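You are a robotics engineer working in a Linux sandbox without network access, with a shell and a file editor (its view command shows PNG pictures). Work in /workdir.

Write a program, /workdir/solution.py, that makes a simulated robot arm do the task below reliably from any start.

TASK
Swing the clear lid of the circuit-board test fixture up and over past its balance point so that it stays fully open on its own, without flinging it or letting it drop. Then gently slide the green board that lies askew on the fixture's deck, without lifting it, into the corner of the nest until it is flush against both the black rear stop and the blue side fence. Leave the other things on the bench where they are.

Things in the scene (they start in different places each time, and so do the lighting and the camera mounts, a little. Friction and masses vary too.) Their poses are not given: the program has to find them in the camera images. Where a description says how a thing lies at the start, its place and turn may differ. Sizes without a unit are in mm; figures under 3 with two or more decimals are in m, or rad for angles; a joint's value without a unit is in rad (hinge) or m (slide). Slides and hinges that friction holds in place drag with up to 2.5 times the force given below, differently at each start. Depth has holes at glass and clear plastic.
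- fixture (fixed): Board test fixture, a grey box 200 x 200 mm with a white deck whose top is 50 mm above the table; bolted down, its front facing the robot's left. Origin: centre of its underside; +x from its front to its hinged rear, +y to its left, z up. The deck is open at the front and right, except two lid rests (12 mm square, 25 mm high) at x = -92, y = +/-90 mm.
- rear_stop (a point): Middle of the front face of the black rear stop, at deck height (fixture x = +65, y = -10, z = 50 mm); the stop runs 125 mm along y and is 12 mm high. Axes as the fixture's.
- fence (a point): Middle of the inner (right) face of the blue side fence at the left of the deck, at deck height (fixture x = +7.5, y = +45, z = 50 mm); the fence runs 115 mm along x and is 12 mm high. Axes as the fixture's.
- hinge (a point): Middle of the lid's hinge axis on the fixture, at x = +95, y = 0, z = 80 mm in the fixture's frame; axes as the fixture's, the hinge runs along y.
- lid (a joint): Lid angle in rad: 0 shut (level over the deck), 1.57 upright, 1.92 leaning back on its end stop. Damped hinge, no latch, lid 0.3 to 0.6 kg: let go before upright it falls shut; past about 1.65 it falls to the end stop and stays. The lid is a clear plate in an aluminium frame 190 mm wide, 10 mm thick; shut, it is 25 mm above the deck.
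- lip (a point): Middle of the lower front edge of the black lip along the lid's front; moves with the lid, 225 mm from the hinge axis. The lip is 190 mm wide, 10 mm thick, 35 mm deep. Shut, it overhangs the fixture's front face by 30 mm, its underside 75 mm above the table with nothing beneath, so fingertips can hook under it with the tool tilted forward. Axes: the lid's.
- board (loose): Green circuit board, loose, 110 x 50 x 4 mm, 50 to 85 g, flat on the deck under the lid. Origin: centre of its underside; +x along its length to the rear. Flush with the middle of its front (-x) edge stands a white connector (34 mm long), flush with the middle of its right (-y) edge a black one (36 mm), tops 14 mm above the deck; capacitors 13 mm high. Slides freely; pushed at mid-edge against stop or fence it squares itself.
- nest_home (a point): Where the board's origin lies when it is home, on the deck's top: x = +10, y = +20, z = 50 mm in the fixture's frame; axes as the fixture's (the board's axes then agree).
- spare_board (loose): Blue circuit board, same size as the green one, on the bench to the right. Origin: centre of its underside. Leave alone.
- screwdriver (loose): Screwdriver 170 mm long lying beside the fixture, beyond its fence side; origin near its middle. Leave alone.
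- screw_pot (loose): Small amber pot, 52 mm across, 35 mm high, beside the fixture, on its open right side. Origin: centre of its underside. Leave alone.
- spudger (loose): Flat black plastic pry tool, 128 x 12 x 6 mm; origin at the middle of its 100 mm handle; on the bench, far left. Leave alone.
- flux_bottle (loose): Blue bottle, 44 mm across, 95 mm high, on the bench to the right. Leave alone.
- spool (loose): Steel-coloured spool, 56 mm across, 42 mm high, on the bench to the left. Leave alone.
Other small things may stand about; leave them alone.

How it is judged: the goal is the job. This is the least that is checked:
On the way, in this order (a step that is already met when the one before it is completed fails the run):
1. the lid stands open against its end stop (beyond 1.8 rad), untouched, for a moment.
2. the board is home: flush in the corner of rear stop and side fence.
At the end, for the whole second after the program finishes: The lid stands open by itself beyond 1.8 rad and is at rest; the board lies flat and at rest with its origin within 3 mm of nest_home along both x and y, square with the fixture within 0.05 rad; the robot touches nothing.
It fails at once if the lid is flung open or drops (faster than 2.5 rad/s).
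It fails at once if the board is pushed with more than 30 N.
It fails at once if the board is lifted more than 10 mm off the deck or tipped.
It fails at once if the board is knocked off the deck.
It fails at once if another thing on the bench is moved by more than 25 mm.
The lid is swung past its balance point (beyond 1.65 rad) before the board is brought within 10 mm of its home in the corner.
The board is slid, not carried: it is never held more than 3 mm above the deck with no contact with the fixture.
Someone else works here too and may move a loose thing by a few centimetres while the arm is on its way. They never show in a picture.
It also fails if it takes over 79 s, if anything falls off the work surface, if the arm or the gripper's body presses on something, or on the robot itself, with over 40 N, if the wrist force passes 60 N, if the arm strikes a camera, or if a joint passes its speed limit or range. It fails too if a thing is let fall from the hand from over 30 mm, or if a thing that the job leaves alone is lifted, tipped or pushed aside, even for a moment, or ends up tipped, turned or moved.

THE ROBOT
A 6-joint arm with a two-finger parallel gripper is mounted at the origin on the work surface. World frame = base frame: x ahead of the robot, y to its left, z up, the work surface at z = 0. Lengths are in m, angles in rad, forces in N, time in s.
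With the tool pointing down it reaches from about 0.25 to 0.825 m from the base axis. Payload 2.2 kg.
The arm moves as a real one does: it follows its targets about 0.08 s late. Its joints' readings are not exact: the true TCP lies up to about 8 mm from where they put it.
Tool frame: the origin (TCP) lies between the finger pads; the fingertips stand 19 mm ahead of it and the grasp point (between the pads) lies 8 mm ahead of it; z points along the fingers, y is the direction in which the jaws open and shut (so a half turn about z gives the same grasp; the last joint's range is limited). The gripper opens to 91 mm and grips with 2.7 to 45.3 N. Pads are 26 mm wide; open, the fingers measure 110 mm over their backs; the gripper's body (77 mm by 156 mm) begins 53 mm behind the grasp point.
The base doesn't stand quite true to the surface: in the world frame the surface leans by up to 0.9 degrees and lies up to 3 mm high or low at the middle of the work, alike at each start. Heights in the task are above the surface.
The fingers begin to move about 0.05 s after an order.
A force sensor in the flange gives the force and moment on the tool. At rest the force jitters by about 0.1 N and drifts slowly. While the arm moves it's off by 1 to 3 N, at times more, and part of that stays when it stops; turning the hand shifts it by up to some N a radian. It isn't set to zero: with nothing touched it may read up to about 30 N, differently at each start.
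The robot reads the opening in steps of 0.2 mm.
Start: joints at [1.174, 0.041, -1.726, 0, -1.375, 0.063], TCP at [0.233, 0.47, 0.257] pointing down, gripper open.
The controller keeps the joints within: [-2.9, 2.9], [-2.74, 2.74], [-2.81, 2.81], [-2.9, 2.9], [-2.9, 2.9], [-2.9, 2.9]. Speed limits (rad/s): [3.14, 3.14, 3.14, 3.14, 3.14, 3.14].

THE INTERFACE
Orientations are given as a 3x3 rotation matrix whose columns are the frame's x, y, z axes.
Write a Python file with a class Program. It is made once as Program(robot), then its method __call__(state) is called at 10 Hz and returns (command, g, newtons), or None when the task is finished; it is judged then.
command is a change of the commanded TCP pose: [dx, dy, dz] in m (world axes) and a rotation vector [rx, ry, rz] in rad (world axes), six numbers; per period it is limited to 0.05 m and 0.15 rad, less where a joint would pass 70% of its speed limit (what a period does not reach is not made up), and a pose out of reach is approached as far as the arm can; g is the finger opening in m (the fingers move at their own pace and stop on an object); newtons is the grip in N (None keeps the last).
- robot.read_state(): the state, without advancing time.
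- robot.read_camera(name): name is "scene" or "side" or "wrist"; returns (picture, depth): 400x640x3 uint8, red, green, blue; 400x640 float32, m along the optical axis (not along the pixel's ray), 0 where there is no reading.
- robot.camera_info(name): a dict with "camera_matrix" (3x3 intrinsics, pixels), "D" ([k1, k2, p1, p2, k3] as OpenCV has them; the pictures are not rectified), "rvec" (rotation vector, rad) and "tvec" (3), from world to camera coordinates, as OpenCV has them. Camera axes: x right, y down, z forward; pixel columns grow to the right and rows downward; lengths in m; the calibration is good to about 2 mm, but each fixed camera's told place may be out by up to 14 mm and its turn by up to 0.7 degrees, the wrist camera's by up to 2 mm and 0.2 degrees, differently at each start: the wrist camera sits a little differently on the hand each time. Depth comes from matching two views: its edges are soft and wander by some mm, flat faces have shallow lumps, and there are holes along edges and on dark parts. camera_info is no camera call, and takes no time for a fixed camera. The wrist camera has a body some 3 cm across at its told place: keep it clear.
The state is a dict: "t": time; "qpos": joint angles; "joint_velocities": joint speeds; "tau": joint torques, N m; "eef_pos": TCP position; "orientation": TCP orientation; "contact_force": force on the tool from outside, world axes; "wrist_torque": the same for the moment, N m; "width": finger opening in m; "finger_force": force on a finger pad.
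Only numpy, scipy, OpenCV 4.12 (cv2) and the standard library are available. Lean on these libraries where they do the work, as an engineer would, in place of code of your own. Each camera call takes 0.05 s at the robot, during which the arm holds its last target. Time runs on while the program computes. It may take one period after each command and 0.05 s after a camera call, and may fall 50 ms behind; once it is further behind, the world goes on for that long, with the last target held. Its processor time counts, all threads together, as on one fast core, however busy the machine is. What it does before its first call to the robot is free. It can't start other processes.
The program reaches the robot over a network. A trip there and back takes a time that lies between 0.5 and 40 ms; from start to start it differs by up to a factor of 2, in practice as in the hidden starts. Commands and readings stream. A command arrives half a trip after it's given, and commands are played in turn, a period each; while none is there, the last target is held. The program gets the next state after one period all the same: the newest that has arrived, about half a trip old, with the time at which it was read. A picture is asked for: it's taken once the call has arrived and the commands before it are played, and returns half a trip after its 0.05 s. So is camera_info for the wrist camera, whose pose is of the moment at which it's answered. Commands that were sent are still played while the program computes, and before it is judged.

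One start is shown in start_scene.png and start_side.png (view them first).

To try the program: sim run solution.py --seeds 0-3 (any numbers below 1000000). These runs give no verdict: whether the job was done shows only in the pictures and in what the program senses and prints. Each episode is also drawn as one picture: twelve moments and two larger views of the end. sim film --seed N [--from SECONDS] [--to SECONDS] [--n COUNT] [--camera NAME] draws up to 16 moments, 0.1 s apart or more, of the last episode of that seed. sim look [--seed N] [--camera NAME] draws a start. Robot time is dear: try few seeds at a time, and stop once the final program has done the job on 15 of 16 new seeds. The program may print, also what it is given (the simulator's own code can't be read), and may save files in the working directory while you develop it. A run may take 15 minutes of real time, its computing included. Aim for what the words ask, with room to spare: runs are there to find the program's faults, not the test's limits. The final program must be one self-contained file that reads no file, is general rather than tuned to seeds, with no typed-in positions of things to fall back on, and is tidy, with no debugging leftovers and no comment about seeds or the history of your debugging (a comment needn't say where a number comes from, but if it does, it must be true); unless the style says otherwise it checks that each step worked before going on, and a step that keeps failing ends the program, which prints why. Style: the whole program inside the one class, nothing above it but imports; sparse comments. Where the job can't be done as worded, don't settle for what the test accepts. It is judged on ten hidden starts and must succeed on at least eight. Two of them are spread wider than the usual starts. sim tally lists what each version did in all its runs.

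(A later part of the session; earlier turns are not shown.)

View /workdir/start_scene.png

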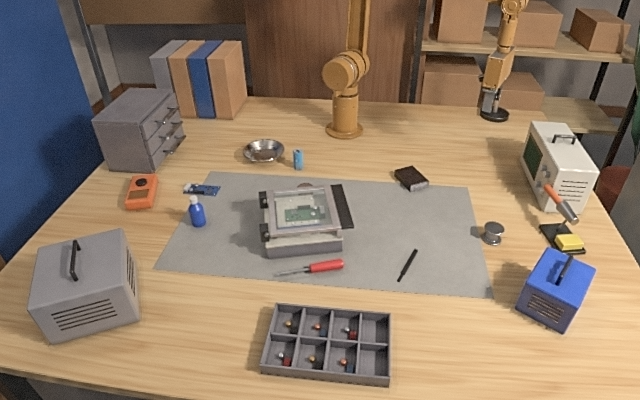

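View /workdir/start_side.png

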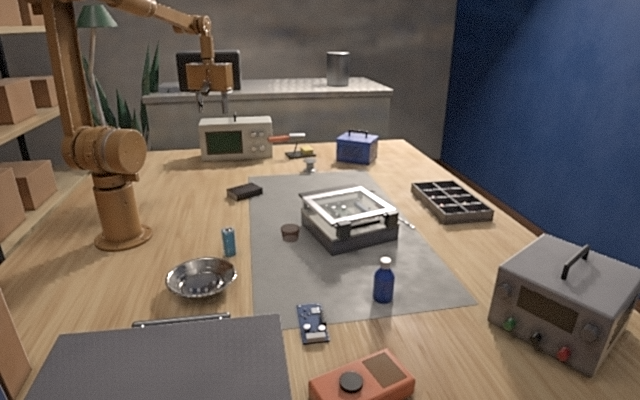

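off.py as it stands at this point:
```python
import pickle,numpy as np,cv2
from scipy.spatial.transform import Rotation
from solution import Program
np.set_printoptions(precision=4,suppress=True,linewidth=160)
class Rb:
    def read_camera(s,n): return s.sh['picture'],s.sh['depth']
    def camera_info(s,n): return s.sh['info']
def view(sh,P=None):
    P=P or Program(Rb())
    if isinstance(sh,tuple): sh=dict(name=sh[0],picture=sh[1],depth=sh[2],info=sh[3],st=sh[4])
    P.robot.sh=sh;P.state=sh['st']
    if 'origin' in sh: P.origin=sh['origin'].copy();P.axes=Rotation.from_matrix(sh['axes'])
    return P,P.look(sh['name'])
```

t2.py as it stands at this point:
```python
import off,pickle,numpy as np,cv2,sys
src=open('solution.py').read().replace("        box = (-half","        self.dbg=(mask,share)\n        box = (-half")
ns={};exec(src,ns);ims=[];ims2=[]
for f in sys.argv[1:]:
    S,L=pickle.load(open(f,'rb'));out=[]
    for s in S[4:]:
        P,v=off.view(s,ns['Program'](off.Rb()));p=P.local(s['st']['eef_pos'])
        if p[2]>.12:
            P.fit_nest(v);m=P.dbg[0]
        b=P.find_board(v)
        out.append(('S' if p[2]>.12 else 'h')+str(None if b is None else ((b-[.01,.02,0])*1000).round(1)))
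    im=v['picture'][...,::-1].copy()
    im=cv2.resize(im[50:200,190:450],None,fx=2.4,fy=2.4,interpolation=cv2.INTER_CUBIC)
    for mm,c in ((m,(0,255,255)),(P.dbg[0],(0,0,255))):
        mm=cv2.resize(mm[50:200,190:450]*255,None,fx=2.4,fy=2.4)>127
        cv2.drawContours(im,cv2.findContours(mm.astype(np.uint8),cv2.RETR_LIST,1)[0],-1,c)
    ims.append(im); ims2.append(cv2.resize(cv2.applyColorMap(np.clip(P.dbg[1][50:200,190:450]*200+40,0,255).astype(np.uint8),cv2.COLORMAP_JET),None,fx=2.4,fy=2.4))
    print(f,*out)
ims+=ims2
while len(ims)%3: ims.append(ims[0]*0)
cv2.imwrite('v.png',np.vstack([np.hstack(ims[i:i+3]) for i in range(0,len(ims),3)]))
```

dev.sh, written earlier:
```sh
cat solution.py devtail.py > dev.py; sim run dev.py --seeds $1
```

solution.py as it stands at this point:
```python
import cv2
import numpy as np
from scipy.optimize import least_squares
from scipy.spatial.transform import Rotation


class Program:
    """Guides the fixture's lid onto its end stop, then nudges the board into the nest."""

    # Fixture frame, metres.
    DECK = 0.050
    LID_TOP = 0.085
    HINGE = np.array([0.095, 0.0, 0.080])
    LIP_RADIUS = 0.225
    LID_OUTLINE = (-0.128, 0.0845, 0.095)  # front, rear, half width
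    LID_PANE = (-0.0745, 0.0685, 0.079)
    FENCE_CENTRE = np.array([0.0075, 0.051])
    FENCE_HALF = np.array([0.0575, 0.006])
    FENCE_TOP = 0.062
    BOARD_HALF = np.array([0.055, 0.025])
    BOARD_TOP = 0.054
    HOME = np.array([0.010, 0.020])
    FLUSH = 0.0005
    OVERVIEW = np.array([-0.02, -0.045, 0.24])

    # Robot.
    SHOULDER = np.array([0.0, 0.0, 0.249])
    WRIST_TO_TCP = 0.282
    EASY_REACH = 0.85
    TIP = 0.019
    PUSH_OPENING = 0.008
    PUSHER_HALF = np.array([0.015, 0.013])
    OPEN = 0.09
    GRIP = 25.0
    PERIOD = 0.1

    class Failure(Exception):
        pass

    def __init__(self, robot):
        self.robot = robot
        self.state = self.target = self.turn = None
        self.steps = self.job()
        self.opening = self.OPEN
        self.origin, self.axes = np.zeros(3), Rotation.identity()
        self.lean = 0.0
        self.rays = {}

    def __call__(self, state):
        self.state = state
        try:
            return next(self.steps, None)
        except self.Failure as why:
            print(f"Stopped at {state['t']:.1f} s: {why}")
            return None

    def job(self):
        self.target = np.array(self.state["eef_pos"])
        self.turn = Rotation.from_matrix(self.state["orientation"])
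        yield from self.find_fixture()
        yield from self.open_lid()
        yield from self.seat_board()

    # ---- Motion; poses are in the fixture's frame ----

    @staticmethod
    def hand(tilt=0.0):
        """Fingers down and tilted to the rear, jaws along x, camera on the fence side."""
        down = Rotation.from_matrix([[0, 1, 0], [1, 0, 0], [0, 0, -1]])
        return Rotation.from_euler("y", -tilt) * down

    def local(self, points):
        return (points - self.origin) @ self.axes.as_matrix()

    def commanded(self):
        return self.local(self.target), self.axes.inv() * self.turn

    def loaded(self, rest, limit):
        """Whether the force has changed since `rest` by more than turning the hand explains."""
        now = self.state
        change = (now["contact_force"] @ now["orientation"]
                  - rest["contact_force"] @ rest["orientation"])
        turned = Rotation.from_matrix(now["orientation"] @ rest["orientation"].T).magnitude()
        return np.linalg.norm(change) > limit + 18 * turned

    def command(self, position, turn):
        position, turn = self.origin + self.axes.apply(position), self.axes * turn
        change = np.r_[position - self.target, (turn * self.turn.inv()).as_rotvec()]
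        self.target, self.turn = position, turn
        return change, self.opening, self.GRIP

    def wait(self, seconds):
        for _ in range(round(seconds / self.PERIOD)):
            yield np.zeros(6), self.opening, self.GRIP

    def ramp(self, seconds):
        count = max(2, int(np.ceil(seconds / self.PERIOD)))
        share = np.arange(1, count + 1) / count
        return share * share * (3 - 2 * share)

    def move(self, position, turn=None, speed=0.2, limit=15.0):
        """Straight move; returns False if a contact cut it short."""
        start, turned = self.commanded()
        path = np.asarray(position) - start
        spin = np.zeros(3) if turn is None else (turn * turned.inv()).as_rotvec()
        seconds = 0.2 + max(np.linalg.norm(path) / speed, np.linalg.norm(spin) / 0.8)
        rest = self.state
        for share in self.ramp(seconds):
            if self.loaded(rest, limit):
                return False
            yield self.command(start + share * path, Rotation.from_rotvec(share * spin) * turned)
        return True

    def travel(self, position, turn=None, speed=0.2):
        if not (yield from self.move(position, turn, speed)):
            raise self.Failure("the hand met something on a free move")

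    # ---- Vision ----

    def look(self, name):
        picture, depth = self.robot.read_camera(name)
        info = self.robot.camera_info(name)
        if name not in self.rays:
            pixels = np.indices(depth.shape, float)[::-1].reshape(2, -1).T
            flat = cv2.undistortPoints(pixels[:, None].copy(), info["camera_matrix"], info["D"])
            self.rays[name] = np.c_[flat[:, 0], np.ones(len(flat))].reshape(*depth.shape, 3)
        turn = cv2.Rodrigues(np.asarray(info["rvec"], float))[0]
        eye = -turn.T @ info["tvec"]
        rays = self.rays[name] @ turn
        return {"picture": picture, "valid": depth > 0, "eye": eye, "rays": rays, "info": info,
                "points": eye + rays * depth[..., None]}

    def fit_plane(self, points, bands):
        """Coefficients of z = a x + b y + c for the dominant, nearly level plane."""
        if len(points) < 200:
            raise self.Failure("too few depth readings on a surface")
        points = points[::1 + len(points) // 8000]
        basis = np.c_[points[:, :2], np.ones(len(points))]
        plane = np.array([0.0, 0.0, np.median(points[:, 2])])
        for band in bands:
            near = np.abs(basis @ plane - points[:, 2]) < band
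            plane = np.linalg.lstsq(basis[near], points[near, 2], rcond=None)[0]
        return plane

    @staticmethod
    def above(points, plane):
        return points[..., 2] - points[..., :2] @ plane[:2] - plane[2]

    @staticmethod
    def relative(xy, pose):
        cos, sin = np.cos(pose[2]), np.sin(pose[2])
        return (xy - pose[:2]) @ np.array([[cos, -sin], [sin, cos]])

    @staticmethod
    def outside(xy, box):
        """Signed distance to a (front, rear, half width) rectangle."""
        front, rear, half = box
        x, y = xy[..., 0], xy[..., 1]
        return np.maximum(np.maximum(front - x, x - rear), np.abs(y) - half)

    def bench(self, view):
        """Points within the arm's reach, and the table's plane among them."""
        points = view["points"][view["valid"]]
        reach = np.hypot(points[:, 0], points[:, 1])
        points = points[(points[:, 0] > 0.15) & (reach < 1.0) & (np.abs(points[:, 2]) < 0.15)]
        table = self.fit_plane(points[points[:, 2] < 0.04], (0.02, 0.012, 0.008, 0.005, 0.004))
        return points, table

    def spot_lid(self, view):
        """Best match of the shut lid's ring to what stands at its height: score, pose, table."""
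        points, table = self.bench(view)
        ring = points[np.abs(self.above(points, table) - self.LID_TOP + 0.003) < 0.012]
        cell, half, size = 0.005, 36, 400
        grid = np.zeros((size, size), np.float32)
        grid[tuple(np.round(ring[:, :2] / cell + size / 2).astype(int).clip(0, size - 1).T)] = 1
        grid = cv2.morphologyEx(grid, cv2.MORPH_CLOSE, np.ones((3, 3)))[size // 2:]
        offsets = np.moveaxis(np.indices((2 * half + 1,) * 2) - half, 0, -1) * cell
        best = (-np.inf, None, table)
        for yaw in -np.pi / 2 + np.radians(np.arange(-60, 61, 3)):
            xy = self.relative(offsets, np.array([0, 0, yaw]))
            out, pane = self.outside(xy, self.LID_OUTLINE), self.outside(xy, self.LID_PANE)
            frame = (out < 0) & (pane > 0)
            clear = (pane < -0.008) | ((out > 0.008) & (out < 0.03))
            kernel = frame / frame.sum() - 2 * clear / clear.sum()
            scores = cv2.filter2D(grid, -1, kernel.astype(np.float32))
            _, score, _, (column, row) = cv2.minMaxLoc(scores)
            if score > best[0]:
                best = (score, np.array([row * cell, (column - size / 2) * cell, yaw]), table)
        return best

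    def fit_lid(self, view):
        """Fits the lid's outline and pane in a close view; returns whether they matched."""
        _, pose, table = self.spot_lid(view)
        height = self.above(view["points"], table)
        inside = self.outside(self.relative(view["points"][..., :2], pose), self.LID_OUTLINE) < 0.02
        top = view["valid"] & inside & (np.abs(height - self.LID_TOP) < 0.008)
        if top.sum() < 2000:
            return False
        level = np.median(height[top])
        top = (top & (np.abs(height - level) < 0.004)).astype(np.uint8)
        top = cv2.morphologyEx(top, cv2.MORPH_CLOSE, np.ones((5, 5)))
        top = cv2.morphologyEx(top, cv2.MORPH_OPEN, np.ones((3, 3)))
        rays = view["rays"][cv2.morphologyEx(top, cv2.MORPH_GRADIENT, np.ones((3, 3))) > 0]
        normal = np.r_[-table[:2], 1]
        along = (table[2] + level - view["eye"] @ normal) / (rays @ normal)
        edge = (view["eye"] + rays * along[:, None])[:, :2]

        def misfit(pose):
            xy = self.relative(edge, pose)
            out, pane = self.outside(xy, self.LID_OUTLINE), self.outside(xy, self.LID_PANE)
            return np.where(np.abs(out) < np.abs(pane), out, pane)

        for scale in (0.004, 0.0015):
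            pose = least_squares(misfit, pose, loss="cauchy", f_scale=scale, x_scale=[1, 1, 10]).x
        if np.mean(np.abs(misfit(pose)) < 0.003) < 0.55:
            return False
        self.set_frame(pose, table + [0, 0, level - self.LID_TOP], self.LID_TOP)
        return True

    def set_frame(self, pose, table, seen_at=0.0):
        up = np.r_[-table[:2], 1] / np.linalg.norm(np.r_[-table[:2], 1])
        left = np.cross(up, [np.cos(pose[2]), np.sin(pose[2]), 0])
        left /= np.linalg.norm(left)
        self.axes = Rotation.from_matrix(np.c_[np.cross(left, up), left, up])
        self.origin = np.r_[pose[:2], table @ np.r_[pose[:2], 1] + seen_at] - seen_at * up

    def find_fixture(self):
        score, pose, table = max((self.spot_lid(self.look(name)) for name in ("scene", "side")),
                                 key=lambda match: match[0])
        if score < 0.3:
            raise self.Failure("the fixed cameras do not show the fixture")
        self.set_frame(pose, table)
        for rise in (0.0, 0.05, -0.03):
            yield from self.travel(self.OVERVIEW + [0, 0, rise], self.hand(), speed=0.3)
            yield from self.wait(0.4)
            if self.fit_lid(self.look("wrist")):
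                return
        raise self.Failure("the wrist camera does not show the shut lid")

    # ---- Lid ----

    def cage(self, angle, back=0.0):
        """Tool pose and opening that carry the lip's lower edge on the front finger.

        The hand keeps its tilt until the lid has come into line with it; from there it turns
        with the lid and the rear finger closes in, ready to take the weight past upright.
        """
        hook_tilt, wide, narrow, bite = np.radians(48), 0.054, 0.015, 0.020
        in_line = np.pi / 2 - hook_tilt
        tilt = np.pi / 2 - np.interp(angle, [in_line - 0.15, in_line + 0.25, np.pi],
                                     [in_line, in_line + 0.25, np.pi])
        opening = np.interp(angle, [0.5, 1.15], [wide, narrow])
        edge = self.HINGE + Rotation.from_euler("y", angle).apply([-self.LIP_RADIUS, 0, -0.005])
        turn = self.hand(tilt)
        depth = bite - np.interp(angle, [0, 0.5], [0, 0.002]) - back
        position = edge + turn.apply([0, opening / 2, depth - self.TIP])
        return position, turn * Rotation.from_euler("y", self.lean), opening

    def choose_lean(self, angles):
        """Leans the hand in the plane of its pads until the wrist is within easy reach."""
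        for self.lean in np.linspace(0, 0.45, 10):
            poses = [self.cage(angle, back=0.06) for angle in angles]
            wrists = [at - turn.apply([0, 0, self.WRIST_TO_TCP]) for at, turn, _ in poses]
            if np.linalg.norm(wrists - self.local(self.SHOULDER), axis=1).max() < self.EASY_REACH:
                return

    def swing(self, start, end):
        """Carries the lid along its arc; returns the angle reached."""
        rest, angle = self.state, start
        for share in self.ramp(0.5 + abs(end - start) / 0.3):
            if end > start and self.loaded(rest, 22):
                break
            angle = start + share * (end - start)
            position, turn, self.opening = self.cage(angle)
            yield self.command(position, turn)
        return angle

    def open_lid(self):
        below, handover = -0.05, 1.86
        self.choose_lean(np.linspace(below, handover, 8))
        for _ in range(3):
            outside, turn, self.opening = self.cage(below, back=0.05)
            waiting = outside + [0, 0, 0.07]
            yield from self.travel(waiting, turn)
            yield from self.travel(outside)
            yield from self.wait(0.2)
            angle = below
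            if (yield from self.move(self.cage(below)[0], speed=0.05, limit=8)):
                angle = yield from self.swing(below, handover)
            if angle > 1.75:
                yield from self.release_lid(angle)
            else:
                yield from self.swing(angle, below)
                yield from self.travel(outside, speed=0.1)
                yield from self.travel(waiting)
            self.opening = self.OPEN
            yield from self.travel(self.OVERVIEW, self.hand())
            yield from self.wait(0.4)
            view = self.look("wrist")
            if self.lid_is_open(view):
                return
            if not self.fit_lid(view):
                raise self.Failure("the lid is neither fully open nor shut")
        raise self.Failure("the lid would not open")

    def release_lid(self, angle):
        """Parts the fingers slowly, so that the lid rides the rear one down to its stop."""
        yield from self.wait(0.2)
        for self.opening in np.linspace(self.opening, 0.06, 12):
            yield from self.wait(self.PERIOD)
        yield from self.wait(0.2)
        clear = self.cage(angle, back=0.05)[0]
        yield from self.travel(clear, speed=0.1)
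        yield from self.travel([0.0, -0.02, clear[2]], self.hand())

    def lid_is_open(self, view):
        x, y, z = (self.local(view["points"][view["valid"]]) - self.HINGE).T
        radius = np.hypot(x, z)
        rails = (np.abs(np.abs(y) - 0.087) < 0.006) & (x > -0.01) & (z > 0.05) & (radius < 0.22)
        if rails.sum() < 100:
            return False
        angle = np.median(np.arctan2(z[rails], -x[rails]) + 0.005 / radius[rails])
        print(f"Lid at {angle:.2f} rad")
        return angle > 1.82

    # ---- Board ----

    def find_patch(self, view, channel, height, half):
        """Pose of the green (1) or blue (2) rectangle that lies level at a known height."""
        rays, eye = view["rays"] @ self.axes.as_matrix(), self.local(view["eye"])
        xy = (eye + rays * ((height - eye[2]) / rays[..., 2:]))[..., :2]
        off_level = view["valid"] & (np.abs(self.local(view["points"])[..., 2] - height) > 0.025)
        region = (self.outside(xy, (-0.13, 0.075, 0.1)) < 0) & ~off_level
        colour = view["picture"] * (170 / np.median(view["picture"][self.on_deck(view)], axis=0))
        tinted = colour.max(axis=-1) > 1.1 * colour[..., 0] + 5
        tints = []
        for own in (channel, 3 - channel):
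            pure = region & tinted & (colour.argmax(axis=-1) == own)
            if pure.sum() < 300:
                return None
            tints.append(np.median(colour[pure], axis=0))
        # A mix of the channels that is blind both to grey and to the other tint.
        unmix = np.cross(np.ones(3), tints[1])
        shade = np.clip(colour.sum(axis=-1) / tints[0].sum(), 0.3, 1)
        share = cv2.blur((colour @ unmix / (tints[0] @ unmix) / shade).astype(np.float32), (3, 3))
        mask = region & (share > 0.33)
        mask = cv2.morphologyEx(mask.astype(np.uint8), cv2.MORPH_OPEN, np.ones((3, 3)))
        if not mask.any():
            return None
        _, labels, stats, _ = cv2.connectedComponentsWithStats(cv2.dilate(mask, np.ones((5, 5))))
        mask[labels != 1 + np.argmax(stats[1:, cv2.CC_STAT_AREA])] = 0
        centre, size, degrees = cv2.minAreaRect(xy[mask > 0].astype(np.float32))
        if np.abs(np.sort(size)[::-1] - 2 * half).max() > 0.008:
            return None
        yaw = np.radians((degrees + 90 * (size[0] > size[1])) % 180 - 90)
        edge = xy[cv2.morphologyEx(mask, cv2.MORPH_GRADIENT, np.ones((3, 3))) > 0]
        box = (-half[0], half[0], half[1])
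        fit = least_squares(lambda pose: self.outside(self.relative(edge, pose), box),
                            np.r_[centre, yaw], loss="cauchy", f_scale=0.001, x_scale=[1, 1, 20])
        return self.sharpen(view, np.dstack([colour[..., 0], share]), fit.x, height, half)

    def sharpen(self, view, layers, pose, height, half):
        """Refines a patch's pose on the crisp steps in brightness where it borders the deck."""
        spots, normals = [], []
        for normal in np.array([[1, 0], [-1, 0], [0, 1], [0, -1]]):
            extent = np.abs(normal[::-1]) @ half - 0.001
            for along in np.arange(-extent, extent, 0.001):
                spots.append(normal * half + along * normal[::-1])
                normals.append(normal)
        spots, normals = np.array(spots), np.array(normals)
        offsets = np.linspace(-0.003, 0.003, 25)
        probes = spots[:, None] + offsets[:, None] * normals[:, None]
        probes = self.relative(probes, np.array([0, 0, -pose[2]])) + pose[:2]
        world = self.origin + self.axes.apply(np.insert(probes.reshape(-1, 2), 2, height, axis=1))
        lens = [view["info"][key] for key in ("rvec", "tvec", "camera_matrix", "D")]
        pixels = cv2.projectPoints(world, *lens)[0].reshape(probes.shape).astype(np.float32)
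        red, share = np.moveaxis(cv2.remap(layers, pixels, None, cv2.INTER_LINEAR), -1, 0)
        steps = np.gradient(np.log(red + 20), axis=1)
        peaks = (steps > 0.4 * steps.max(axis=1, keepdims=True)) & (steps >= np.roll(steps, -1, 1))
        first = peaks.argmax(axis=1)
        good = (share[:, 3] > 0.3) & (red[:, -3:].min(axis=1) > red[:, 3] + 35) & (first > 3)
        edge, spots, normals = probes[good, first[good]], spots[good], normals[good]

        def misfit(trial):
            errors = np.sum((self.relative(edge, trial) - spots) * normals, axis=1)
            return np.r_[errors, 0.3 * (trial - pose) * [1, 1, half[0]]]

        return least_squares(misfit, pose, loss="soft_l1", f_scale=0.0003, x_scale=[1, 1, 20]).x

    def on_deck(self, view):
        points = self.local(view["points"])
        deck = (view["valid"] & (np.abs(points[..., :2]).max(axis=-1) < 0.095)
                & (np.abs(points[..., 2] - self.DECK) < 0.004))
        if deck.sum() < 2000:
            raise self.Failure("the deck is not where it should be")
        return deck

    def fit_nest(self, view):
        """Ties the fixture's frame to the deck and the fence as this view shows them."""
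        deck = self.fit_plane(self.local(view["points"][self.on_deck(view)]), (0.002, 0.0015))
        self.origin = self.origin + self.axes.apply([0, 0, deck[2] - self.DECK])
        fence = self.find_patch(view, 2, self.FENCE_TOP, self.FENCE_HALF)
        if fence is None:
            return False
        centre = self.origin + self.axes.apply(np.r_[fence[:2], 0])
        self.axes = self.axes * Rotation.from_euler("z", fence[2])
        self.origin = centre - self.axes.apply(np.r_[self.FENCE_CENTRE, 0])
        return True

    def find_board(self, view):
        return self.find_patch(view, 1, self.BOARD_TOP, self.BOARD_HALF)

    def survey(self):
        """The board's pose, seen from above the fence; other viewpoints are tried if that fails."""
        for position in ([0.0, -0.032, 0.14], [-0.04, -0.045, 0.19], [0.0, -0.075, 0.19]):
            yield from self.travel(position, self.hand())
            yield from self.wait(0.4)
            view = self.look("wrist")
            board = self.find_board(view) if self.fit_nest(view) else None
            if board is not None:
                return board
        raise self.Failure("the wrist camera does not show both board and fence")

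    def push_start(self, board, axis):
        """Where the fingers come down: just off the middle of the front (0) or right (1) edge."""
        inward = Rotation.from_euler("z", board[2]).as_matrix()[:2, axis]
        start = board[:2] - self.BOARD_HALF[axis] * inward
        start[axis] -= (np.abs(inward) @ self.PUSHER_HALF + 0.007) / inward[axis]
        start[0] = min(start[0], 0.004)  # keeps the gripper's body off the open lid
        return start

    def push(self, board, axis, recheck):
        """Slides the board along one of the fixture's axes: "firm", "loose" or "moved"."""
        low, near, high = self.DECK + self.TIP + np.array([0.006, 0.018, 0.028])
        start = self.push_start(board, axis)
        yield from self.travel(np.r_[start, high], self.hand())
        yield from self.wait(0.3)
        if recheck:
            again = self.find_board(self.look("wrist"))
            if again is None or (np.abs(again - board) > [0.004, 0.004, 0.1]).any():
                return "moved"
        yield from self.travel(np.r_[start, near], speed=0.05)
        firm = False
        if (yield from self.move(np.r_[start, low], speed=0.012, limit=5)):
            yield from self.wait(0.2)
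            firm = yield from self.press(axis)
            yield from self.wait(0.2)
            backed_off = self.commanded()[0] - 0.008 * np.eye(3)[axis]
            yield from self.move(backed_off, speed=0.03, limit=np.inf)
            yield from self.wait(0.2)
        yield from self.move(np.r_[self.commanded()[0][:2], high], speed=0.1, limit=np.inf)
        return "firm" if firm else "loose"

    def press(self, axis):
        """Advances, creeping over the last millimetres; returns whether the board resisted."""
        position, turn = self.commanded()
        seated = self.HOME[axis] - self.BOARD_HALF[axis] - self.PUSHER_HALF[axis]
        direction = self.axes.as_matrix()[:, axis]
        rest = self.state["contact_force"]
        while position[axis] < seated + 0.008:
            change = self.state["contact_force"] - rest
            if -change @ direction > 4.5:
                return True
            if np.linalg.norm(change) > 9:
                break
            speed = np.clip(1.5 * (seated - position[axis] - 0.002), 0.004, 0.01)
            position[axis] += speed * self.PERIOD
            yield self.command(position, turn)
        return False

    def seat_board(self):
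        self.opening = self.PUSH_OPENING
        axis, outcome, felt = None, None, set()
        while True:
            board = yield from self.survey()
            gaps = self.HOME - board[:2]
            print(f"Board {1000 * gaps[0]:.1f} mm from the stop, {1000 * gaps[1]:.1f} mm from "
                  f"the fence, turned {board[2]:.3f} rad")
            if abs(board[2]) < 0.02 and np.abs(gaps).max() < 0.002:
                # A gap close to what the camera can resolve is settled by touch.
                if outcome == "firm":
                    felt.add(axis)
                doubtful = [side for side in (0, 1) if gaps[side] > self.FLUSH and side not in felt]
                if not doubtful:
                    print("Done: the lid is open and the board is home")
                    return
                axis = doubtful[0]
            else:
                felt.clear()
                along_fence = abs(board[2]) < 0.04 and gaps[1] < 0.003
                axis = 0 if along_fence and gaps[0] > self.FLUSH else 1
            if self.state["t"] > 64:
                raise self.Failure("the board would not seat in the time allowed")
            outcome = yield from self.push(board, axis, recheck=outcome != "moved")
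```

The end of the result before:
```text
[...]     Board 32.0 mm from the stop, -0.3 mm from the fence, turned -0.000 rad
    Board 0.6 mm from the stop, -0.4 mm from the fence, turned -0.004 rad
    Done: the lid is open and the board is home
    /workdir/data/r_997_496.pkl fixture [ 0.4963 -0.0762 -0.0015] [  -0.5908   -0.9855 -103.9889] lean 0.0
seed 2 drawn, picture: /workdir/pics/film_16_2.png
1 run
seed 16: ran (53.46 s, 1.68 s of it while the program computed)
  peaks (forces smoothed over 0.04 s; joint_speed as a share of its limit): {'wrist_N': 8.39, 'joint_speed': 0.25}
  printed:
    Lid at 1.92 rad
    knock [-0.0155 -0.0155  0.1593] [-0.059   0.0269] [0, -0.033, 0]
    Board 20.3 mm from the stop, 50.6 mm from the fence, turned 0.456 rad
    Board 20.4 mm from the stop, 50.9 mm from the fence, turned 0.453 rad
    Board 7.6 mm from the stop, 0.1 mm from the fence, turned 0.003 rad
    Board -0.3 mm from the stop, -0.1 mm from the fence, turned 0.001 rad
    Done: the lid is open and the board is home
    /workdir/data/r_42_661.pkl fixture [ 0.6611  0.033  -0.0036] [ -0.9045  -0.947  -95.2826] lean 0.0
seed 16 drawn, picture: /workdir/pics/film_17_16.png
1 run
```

```bash
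cd /workdir; sed -i 's/< 0.003) < 0.55/< 0.003) < 0.4/' solution.py; awk 'length>100' solution.py; sim run solution.py --seeds 100-107
```

```text
seed 100: ran (41.19 s, 1.2 s of it while the program computed)
  peaks (forces smoothed over 0.04 s; joint_speed as a share of its limit): {'wrist_N': 7.32, 'joint_speed': 0.28}
  printed:
    Lid at 1.91 rad
    Board 20.0 mm from the stop, 25.3 mm from the fence, turned 0.186 rad
    Board 15.4 mm from the stop, -0.5 mm from the fence, turned 0.007 rad
    Board -0.4 mm from the stop, 0.3 mm from the fence, turned 0.001 rad
    Done: the lid is open and the board is home
seed 101: ran (42.23 s, 1.18 s of it while the program computed)
  peaks (forces smoothed over 0.04 s; joint_speed as a share of its limit): {'wrist_N': 8.56, 'joint_speed': 0.29}
  printed:
    Lid at 1.92 rad
    Board 31.9 mm from the stop, 20.0 mm from the fence, turned -0.059 rad
    Board 33.8 mm from the stop, -0.1 mm from the fence, turned 0.001 rad
    Board 0.8 mm from the stop, -0.2 mm from the fence, turned -0.001 rad
    Done: the lid is open and the board is home
seed 102: ran (40.84 s, 1.2 s of it while the program computed)
  peaks (forces smoothed over 0.04 s; joint_speed as a share of its limit): {'wrist_N': 8.28, 'joint_speed': 0.28}
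  printed:
    Lid at 1.92 rad
    Board 25.3 mm from the stop, 27.7 mm from the fence, turned 0.030 rad
    Board 24.6 mm from the stop, -0.2 mm from the fence, turned 0.001 rad
    Board -0.1 mm from the stop, -0.3 mm from the fence, turned 0.003 rad
    Done: the lid is open and the board is home
seed 103: ran (49.75 s, 1.41 s of it while the program computed)
  peaks (forces smoothed over 0.04 s; joint_speed as a share of its limit): {'wrist_N': 9.35, 'joint_speed': 0.43}
  printed:
    Lid at 1.92 rad
    Board 22.7 mm from the stop, 33.8 mm from the fence, turned 0.074 rad
    Board 21.1 mm from the stop, 0.0 mm from the fence, turned -0.001 rad
    Board 0.7 mm from the stop, 0.5 mm from the fence, turned -0.005 rad
    Board 0.9 mm from the stop, 0.1 mm from the fence, turned -0.001 rad
    Done: the lid is open and the board is home
seed 104: ran (48.87 s, 1.38 s of it while the program computed)
  peaks (forces smoothed over 0.04 s; joint_speed as a share of its limit): {'wrist_N': 8.56, 'joint_speed': 0.27}
  printed:
    Lid at 1.92 rad
    Board 29.9 mm from the stop, 22.7 mm from the fence, turned -0.040 rad
    Board 30.4 mm from the stop, -0.3 mm from the fence, turned 0.001 rad
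    Board 1.8 mm from the stop, 3.5 mm from the fence, turned -0.060 rad
    Board -0.3 mm from the stop, -0.3 mm from the fence, turned 0.002 rad
    Done: the lid is open and the board is home
seed 105: ran (49.43 s, 1.44 s of it while the program computed)
  peaks (forces smoothed over 0.04 s; joint_speed as a share of its limit): {'wrist_N': 9.38, 'joint_speed': 0.27}
  printed:
    Lid at 1.91 rad
    Board 30.8 mm from the stop, 32.3 mm from the fence, turned 0.015 rad
    Board 29.9 mm from the stop, -0.2 mm from the fence, turned 0.005 rad
    Board 1.4 mm from the stop, 0.7 mm from the fence, turned -0.024 rad
    Board 0.9 mm from the stop, -0.2 mm from the fence, turned -0.004 rad
    Done: the lid is open and the board is home
seed 106: ran (42.42 s, 1.18 s of it while the program computed)
  peaks (forces smoothed over 0.04 s; joint_speed as a share of its limit): {'wrist_N': 9.56, 'joint_speed': 0.33}
  printed:
    Lid at 1.93 rad
    Board 19.6 mm from the stop, 33.6 mm from the fence, turned -0.138 rad
    Board 23.1 mm from the stop, 0.4 mm from the fence, turned -0.002 rad
    Board -0.2 mm from the stop, 0.5 mm from the fence, turned -0.007 rad
    Done: the lid is open and the board is home
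seed 107: ran (42.33 s, 1.21 s of it while the program computed)
  peaks (forces smoothed over 0.04 s; joint_speed as a share of its limit): {'wrist_N': 7.96, 'joint_speed': 0.26}
  printed:
    Lid at 1.92 rad
    Board 28.1 mm from the stop, 34.5 mm from the fence, turned 0.215 rad
    Board 22.0 mm from the stop, 0.0 mm from the fence, turned 0.002 rad
    Board -0.5 mm from the stop, 0.2 mm from the fence, turned -0.003 rad
    Done: the lid is open and the board is home
seed 100 drawn, picture: /workdir/pics/film_25_100.png
seed 101 drawn, picture: /workdir/pics/film_25_101.png
seed 102 drawn, picture: /workdir/pics/film_25_102.png
seed 103 drawn, picture: /workdir/pics/film_25_103.png
seed 104 drawn, picture: /workdir/pics/film_25_104.png
seed 105 drawn, picture: /workdir/pics/film_25_105.png
seed 106 drawn, picture: /workdir/pics/film_25_106.png
seed 107 drawn, picture: /workdir/pics/film_25_107.png
8 run
```

```bash
cd /workdir; cat > ends.py <<'E'
import cv2,sys,numpy as np
ims=[]
for f in sys.argv[1:]:
    im=cv2.imread(f);w=cv2.resize(im[745:905,170:450],None,fx=2.2,fy=2.2,interpolation=cv2.INTER_CUBIC)
    a=cv2.resize(np.vstack([im[40:200,:300],im[490:650,900:]]),(330,352))
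    t=np.hstack([w,a]);cv2.putText(t,f[-7:-4],(5,25),0,.8,(0,0,255),2);ims.append(t)
cv2.imwrite('v.png',np.vstack([np.hstack(ims[i:i+2]) for i in range(0,len(ims),2)]))
E
python3 ends.py pics/film_25_10*.png
```

View /workdir/v.png

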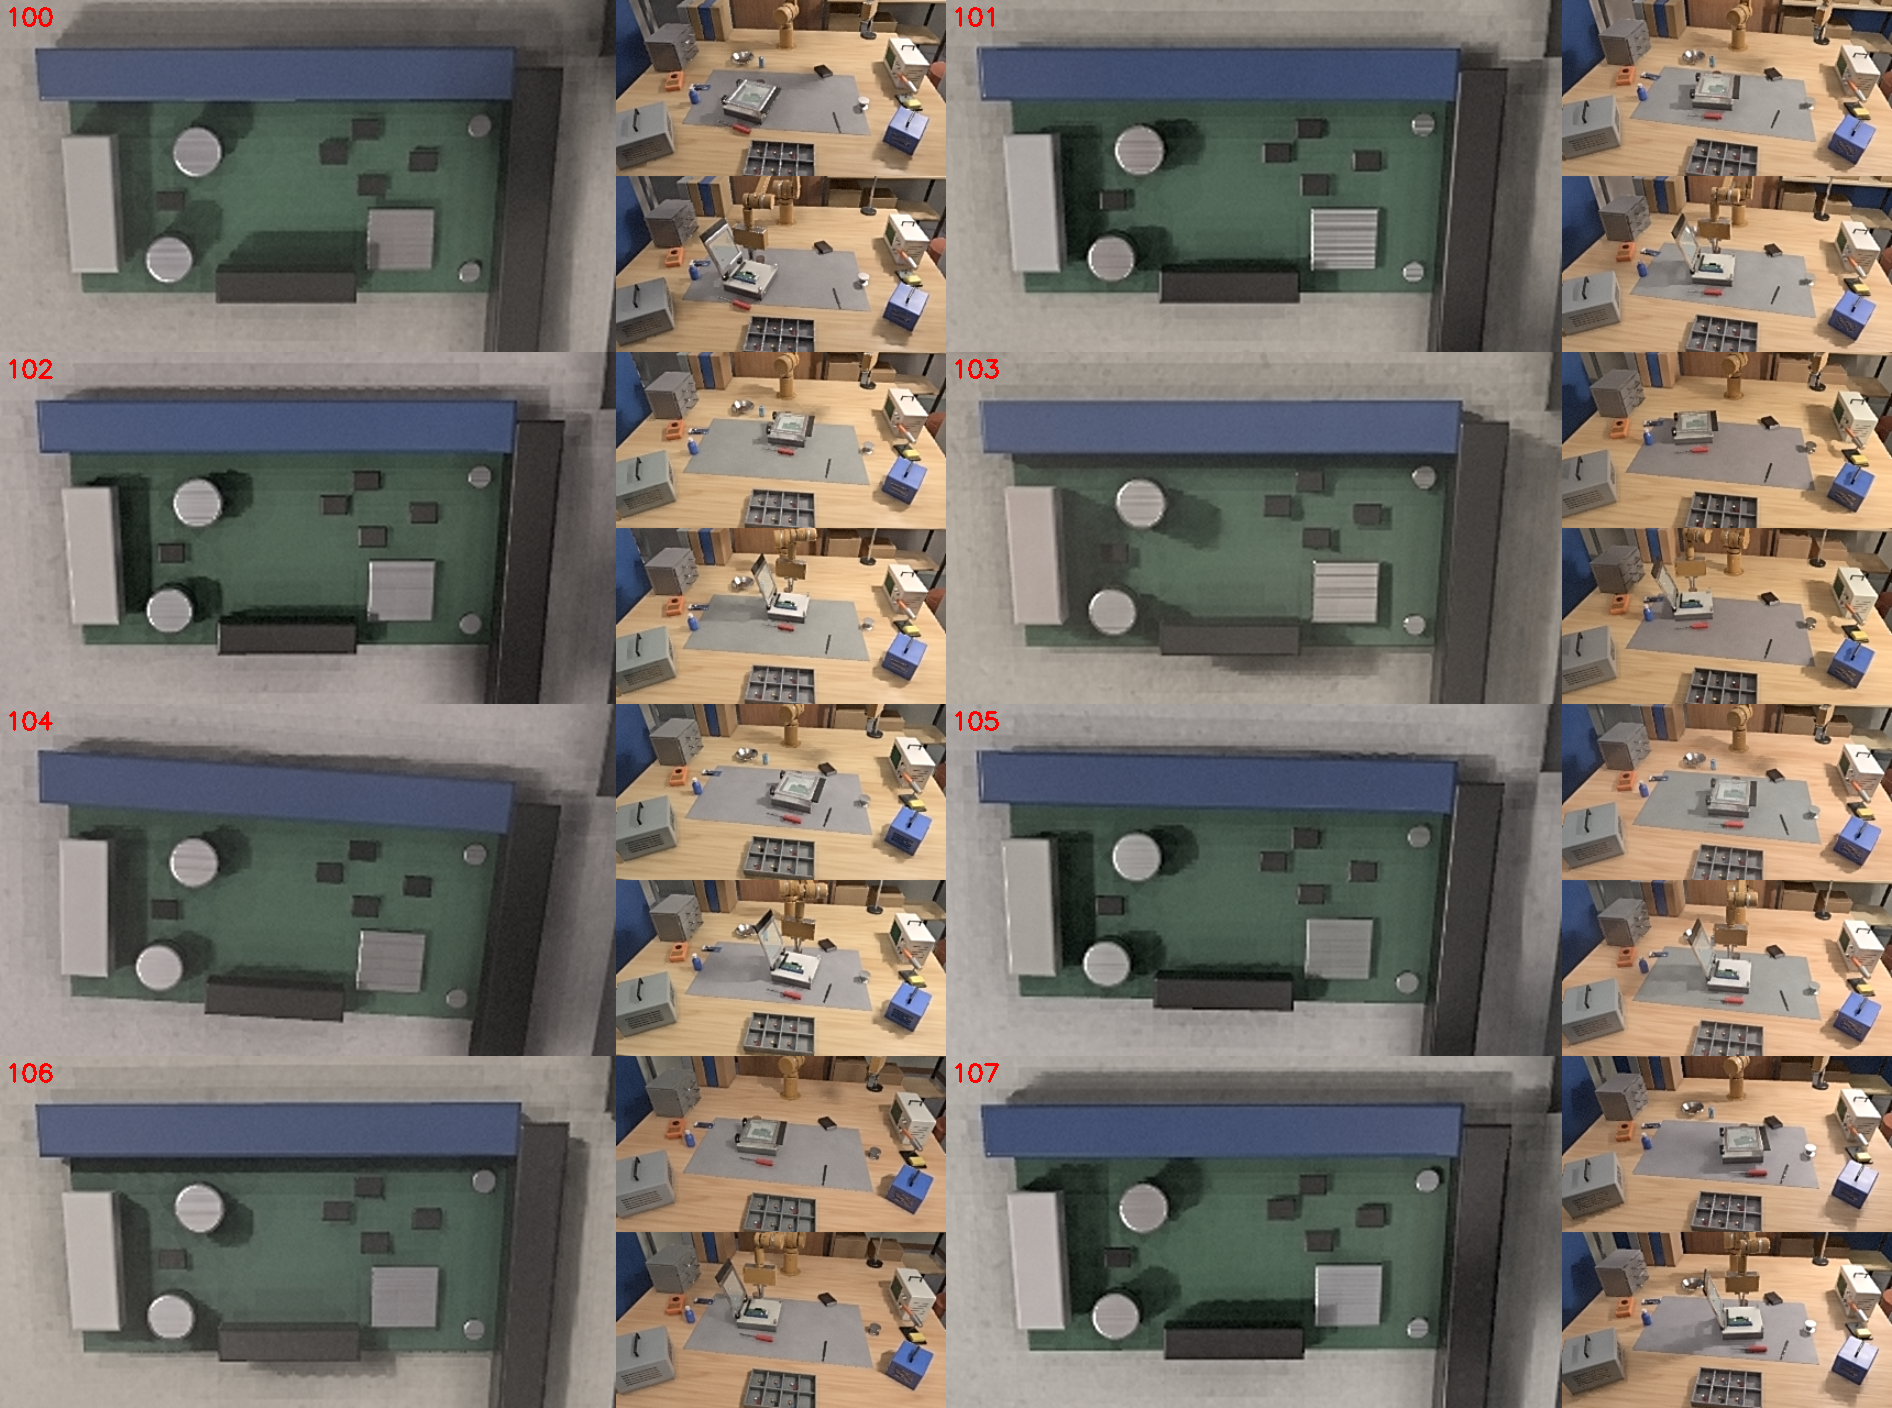

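```bash
cd /workdir; bash dev.sh 104-105 | grep -v drawn; cat > t3.py <<'E'
import off,pickle,numpy as np,cv2,sys
src=open('solution.py').read().replace("        edge, spots, normals = probes","        self.dbg=pixels[good,first[good]];self.c=pose\n        edge, spots, normals = probes")
ns={};exec(src,ns);ims=[]
for f in sys.argv[1:]:
    S,L=pickle.load(open(f,'rb'))
    for s in S[4:]:
        P,v=off.view(s,ns['Program'](off.Rb()));p=P.local(s['st']['eef_pos'])
        if p[2]<.12: continue
        im=cv2.resize(v['picture'][50:230,170:450,::-1],None,fx=2.2,fy=2.2,interpolation=cv2.INTER_CUBIC)
        for ch,h,hf in ((2,.062,P.FENCE_HALF),(1,.054,P.BOARD_HALF)):
            b=P.find_patch(v,ch,h,hf);print(P.c,b,end=' | ')
            for q in P.dbg: cv2.circle(im,tuple(((q-[170,50]+.5)*2.2).astype(int).tolist()),1,(0,255*(ch==2),255),-1)
        print();ims.append(im)
while len(ims)%3: ims.append(ims[0]*0)
cv2.imwrite('v.png',np.vstack([np.hstack(ims[i:i+3]) for i in range(0,len(ims),3)]))
E
python3 t3.py $(ls -t data/r_* | head -2)
```

View /workdir/v.png

```text
seed 104: ran (48.87 s, 1.38 s of it while the program computed)
  peaks (forces smoothed over 0.04 s; joint_speed as a share of its limit): {'wrist_N': 8.56, 'joint_speed': 0.27}
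  printed:
    Lid at 1.92 rad
    Board 29.9 mm from the stop, 22.7 mm from the fence, turned -0.040 rad
    Board 30.4 mm from the stop, -0.3 mm from the fence, turned 0.001 rad
    Board 1.8 mm from the stop, 3.5 mm from the fence, turned -0.060 rad
    Board -0.3 mm from the stop, -0.3 mm from the fence, turned 0.002 rad
    Done: the lid is open and the board is home
    /workdir/data/r_15_582.pkl fixture [ 0.5817  0.0786 -0.0027] [  -0.4983   -1.1317 -102.7964] lean 0.0
seed 105: ran (49.43 s, 1.44 s of it while the program computed)
  peaks (forces smoothed over 0.04 s; joint_speed as a share of its limit): {'wrist_N': 9.38, 'joint_speed': 0.27}
  printed:
    Lid at 1.91 rad
    Board 30.8 mm from the stop, 32.3 mm from the fence, turned 0.015 rad
    Board 29.9 mm from the stop, -0.2 mm from the fence, turned 0.005 rad
    Board 1.4 mm from the stop, 0.7 mm from the fence, turned -0.024 rad
    Board 0.9 mm from the stop, -0.2 mm from the fence, turned -0.004 rad
    Done: the lid is open and the board is home
    /workdir/data/r_31_588.pkl fixture [ 0.5876  0.0038 -0.0027] [ -0.8443  -0.7852 -89.2435] lean 0.0
2 run
[ 0.0067  0.0503 -0.0006] [0.0078 0.0505 0.0014] | [-0.0202 -0.0126  0.0142] [-0.0204 -0.0128  0.0153] | 
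[ 0.0064  0.0505 -0.002 ] [ 0.0074  0.0507 -0.0042] | [-0.0201  0.0198 -0.0044] [-0.0202  0.02    0.0003] | 
[0.0065 0.0507 0.0012] [0.0074 0.0519 0.0223] | [0.0103 0.0199 0.0024] [ 0.0093  0.0203 -0.0013] | 
[ 0.0064  0.0498 -0.0209] [ 0.0074  0.0501 -0.0155] | [ 0.0097  0.019  -0.0188] [ 0.0086  0.0193 -0.0195] | 
[0.0065 0.0494 0.0034] [0.0067 0.0495 0.0048] | [-0.0204 -0.0043 -0.0369] [-0.0205 -0.0043 -0.0353] | 
[ 0.0076  0.0502 -0.0011] [ 0.008   0.0503 -0.0035] | [-0.0202  0.0196 -0.0072] [-0.0203  0.0198 -0.0035] | 
[ 0.0074  0.0512 -0.0007] [0.0074 0.0548 0.0656] | [0.0106 0.0204 0.0059] [0.0103 0.0204 0.0053] | 
[ 0.007   0.0477 -0.063 ] [ 0.0071  0.0481 -0.0574] | [ 0.0082  0.0167 -0.0608] [ 0.0081  0.017  -0.0615] |
```

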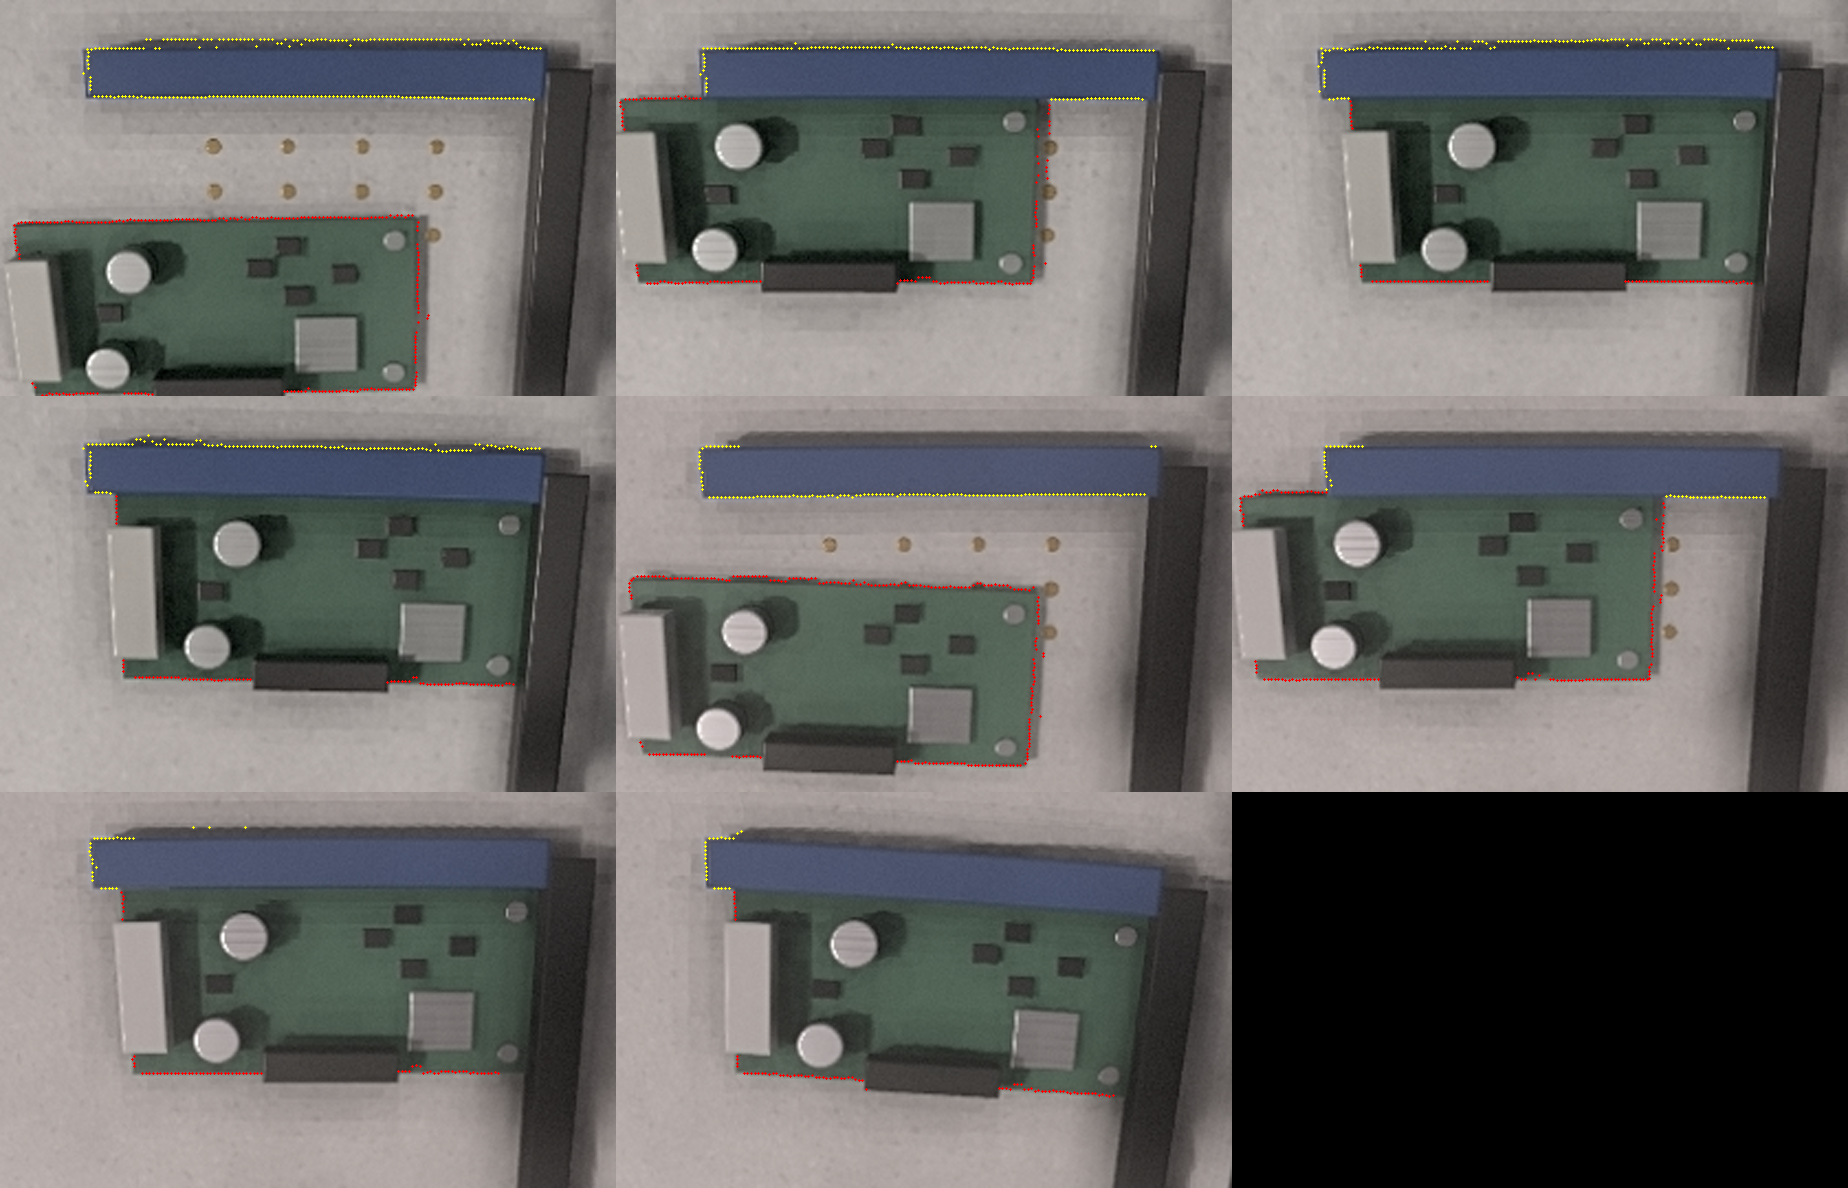

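```bash
cd /workdir; python3 - <<'E'
s=open('solution.py').read()
def rep(a,b):
    global s
    assert s.count(a)==1,a
    s=s.replace(a,b)
rep('''def find_patch(self, view, channel, height, half):''','''def find_patch(self, view, channel, height, half, refine=False):''')
rep('''        return self.sharpen(view, np''','''        if not refine:
            return fit.x
        return self.sharpen(view, np''')
rep("self.BOARD_TOP, self.BOARD_HALF)","self.BOARD_TOP, self.BOARD_HALF, refine=True)")
rep('''        good = (share[:, 3] > 0.3) & (red[:, -3:].min(axis=1) > red[:, 3] + 35) & (first > 3)
''','''        just_inside = share[np.arange(len(first)), first - 3]
        good = (first > 3) & (just_inside > 0.35) & (red[:, -3:].min(axis=1) > red[:, 3] + 35)
''')
rep("0.3 * (trial - pose) * [1, 1, half[0]]","(trial - pose) * [1, 1, half[0]]")
open('solution.py','w').write(s)
E
python3 t2.py data/r_{997_496,34_536,984_503,42_661,95_578,959_562,15_582,31_588}.pkl
```

```text
data/r_997_496.pkl S[ -26.2  -23.1 -195.4] S[ -26.2  -23.3 -196. ] h[ -27.4  -23.6 -196.5] S[-31.    0.6  -2.3] h[-32.1  -0.1  -7.4] S[0.5 0.6 1.9]
data/r_34_536.pkl S[ -34.1  -28.3 -149.3] h[ -34.7  -28.5 -147.4] S[-38.    0.2  -2.6] h[-38.6   0.5  -4.6] S[-38.1   0.4  -0.8] h[-38.1   0.6 -15.5] S[ 0.3  0.4 -1.4]
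data/r_984_503.pkl S[-26.6 -33.  -67.7] h[-26.5 -33.4 -66.3] S[-28.2   0.3   0.5] h[-28.1   0.4  -9.4] S[0.2 0.4 0.4] h[-0.1  0.3 -1. ] S[0.4 0.4 3.3] h[-0.  -0.2 -2.7] S[0.1 0.4 0.6] h[0.2 0.1 0.3] S[0.2 0.5 1.3] h[ 0.2  0.2 -0.7] S[0.1 0.5 2.7]
data/r_42_661.pkl S[-25.7 -35.4 161.3] S[-20.9 -51.  457.3] hNone S[-20.8 -51.  455.8] S[-9.3  0.2  2.9] h[-9.4 -3.1  0.6] S[0.4 0.1 5.7]
data/r_95_578.pkl S[-32.5 -29.   50.1] h[-32.9 -29.3  48.3] S[-31.8   0.4  -3. ] h[-31.1  -0.3  -3.6] S[ 0.2  0.1 -4.6]
data/r_959_562.pkl S[-20.1 -26.1  34.5] h[-20.  -26.5  36.1] S[-19.1   0.5  -1.7] h[-19.8   0.3  -8.1] S[ 0.3  0.3 -2.2]
data/r_15_582.pkl S[-29.7 -22.6 -38.3] h[-30.6 -23.1 -41.6] S[-30.5   0.5  -0.6] h[-31.6   0.5  -1.4] S[0.5 0.2 5.3] h[ -2.5  -3.5 -61.6] S[0.5 0.5 2.2]
data/r_31_588.pkl S[-29.6 -32.2  16.4] h[-31.4 -32.6  16.2] S[-29.2   0.5   3.4] h[-30.1   0.2  -7.1] S[ 0.3  0.5 -2.5] h[  0.5  -1.6 -46.9] S[0.3 0.5 1.4]
```

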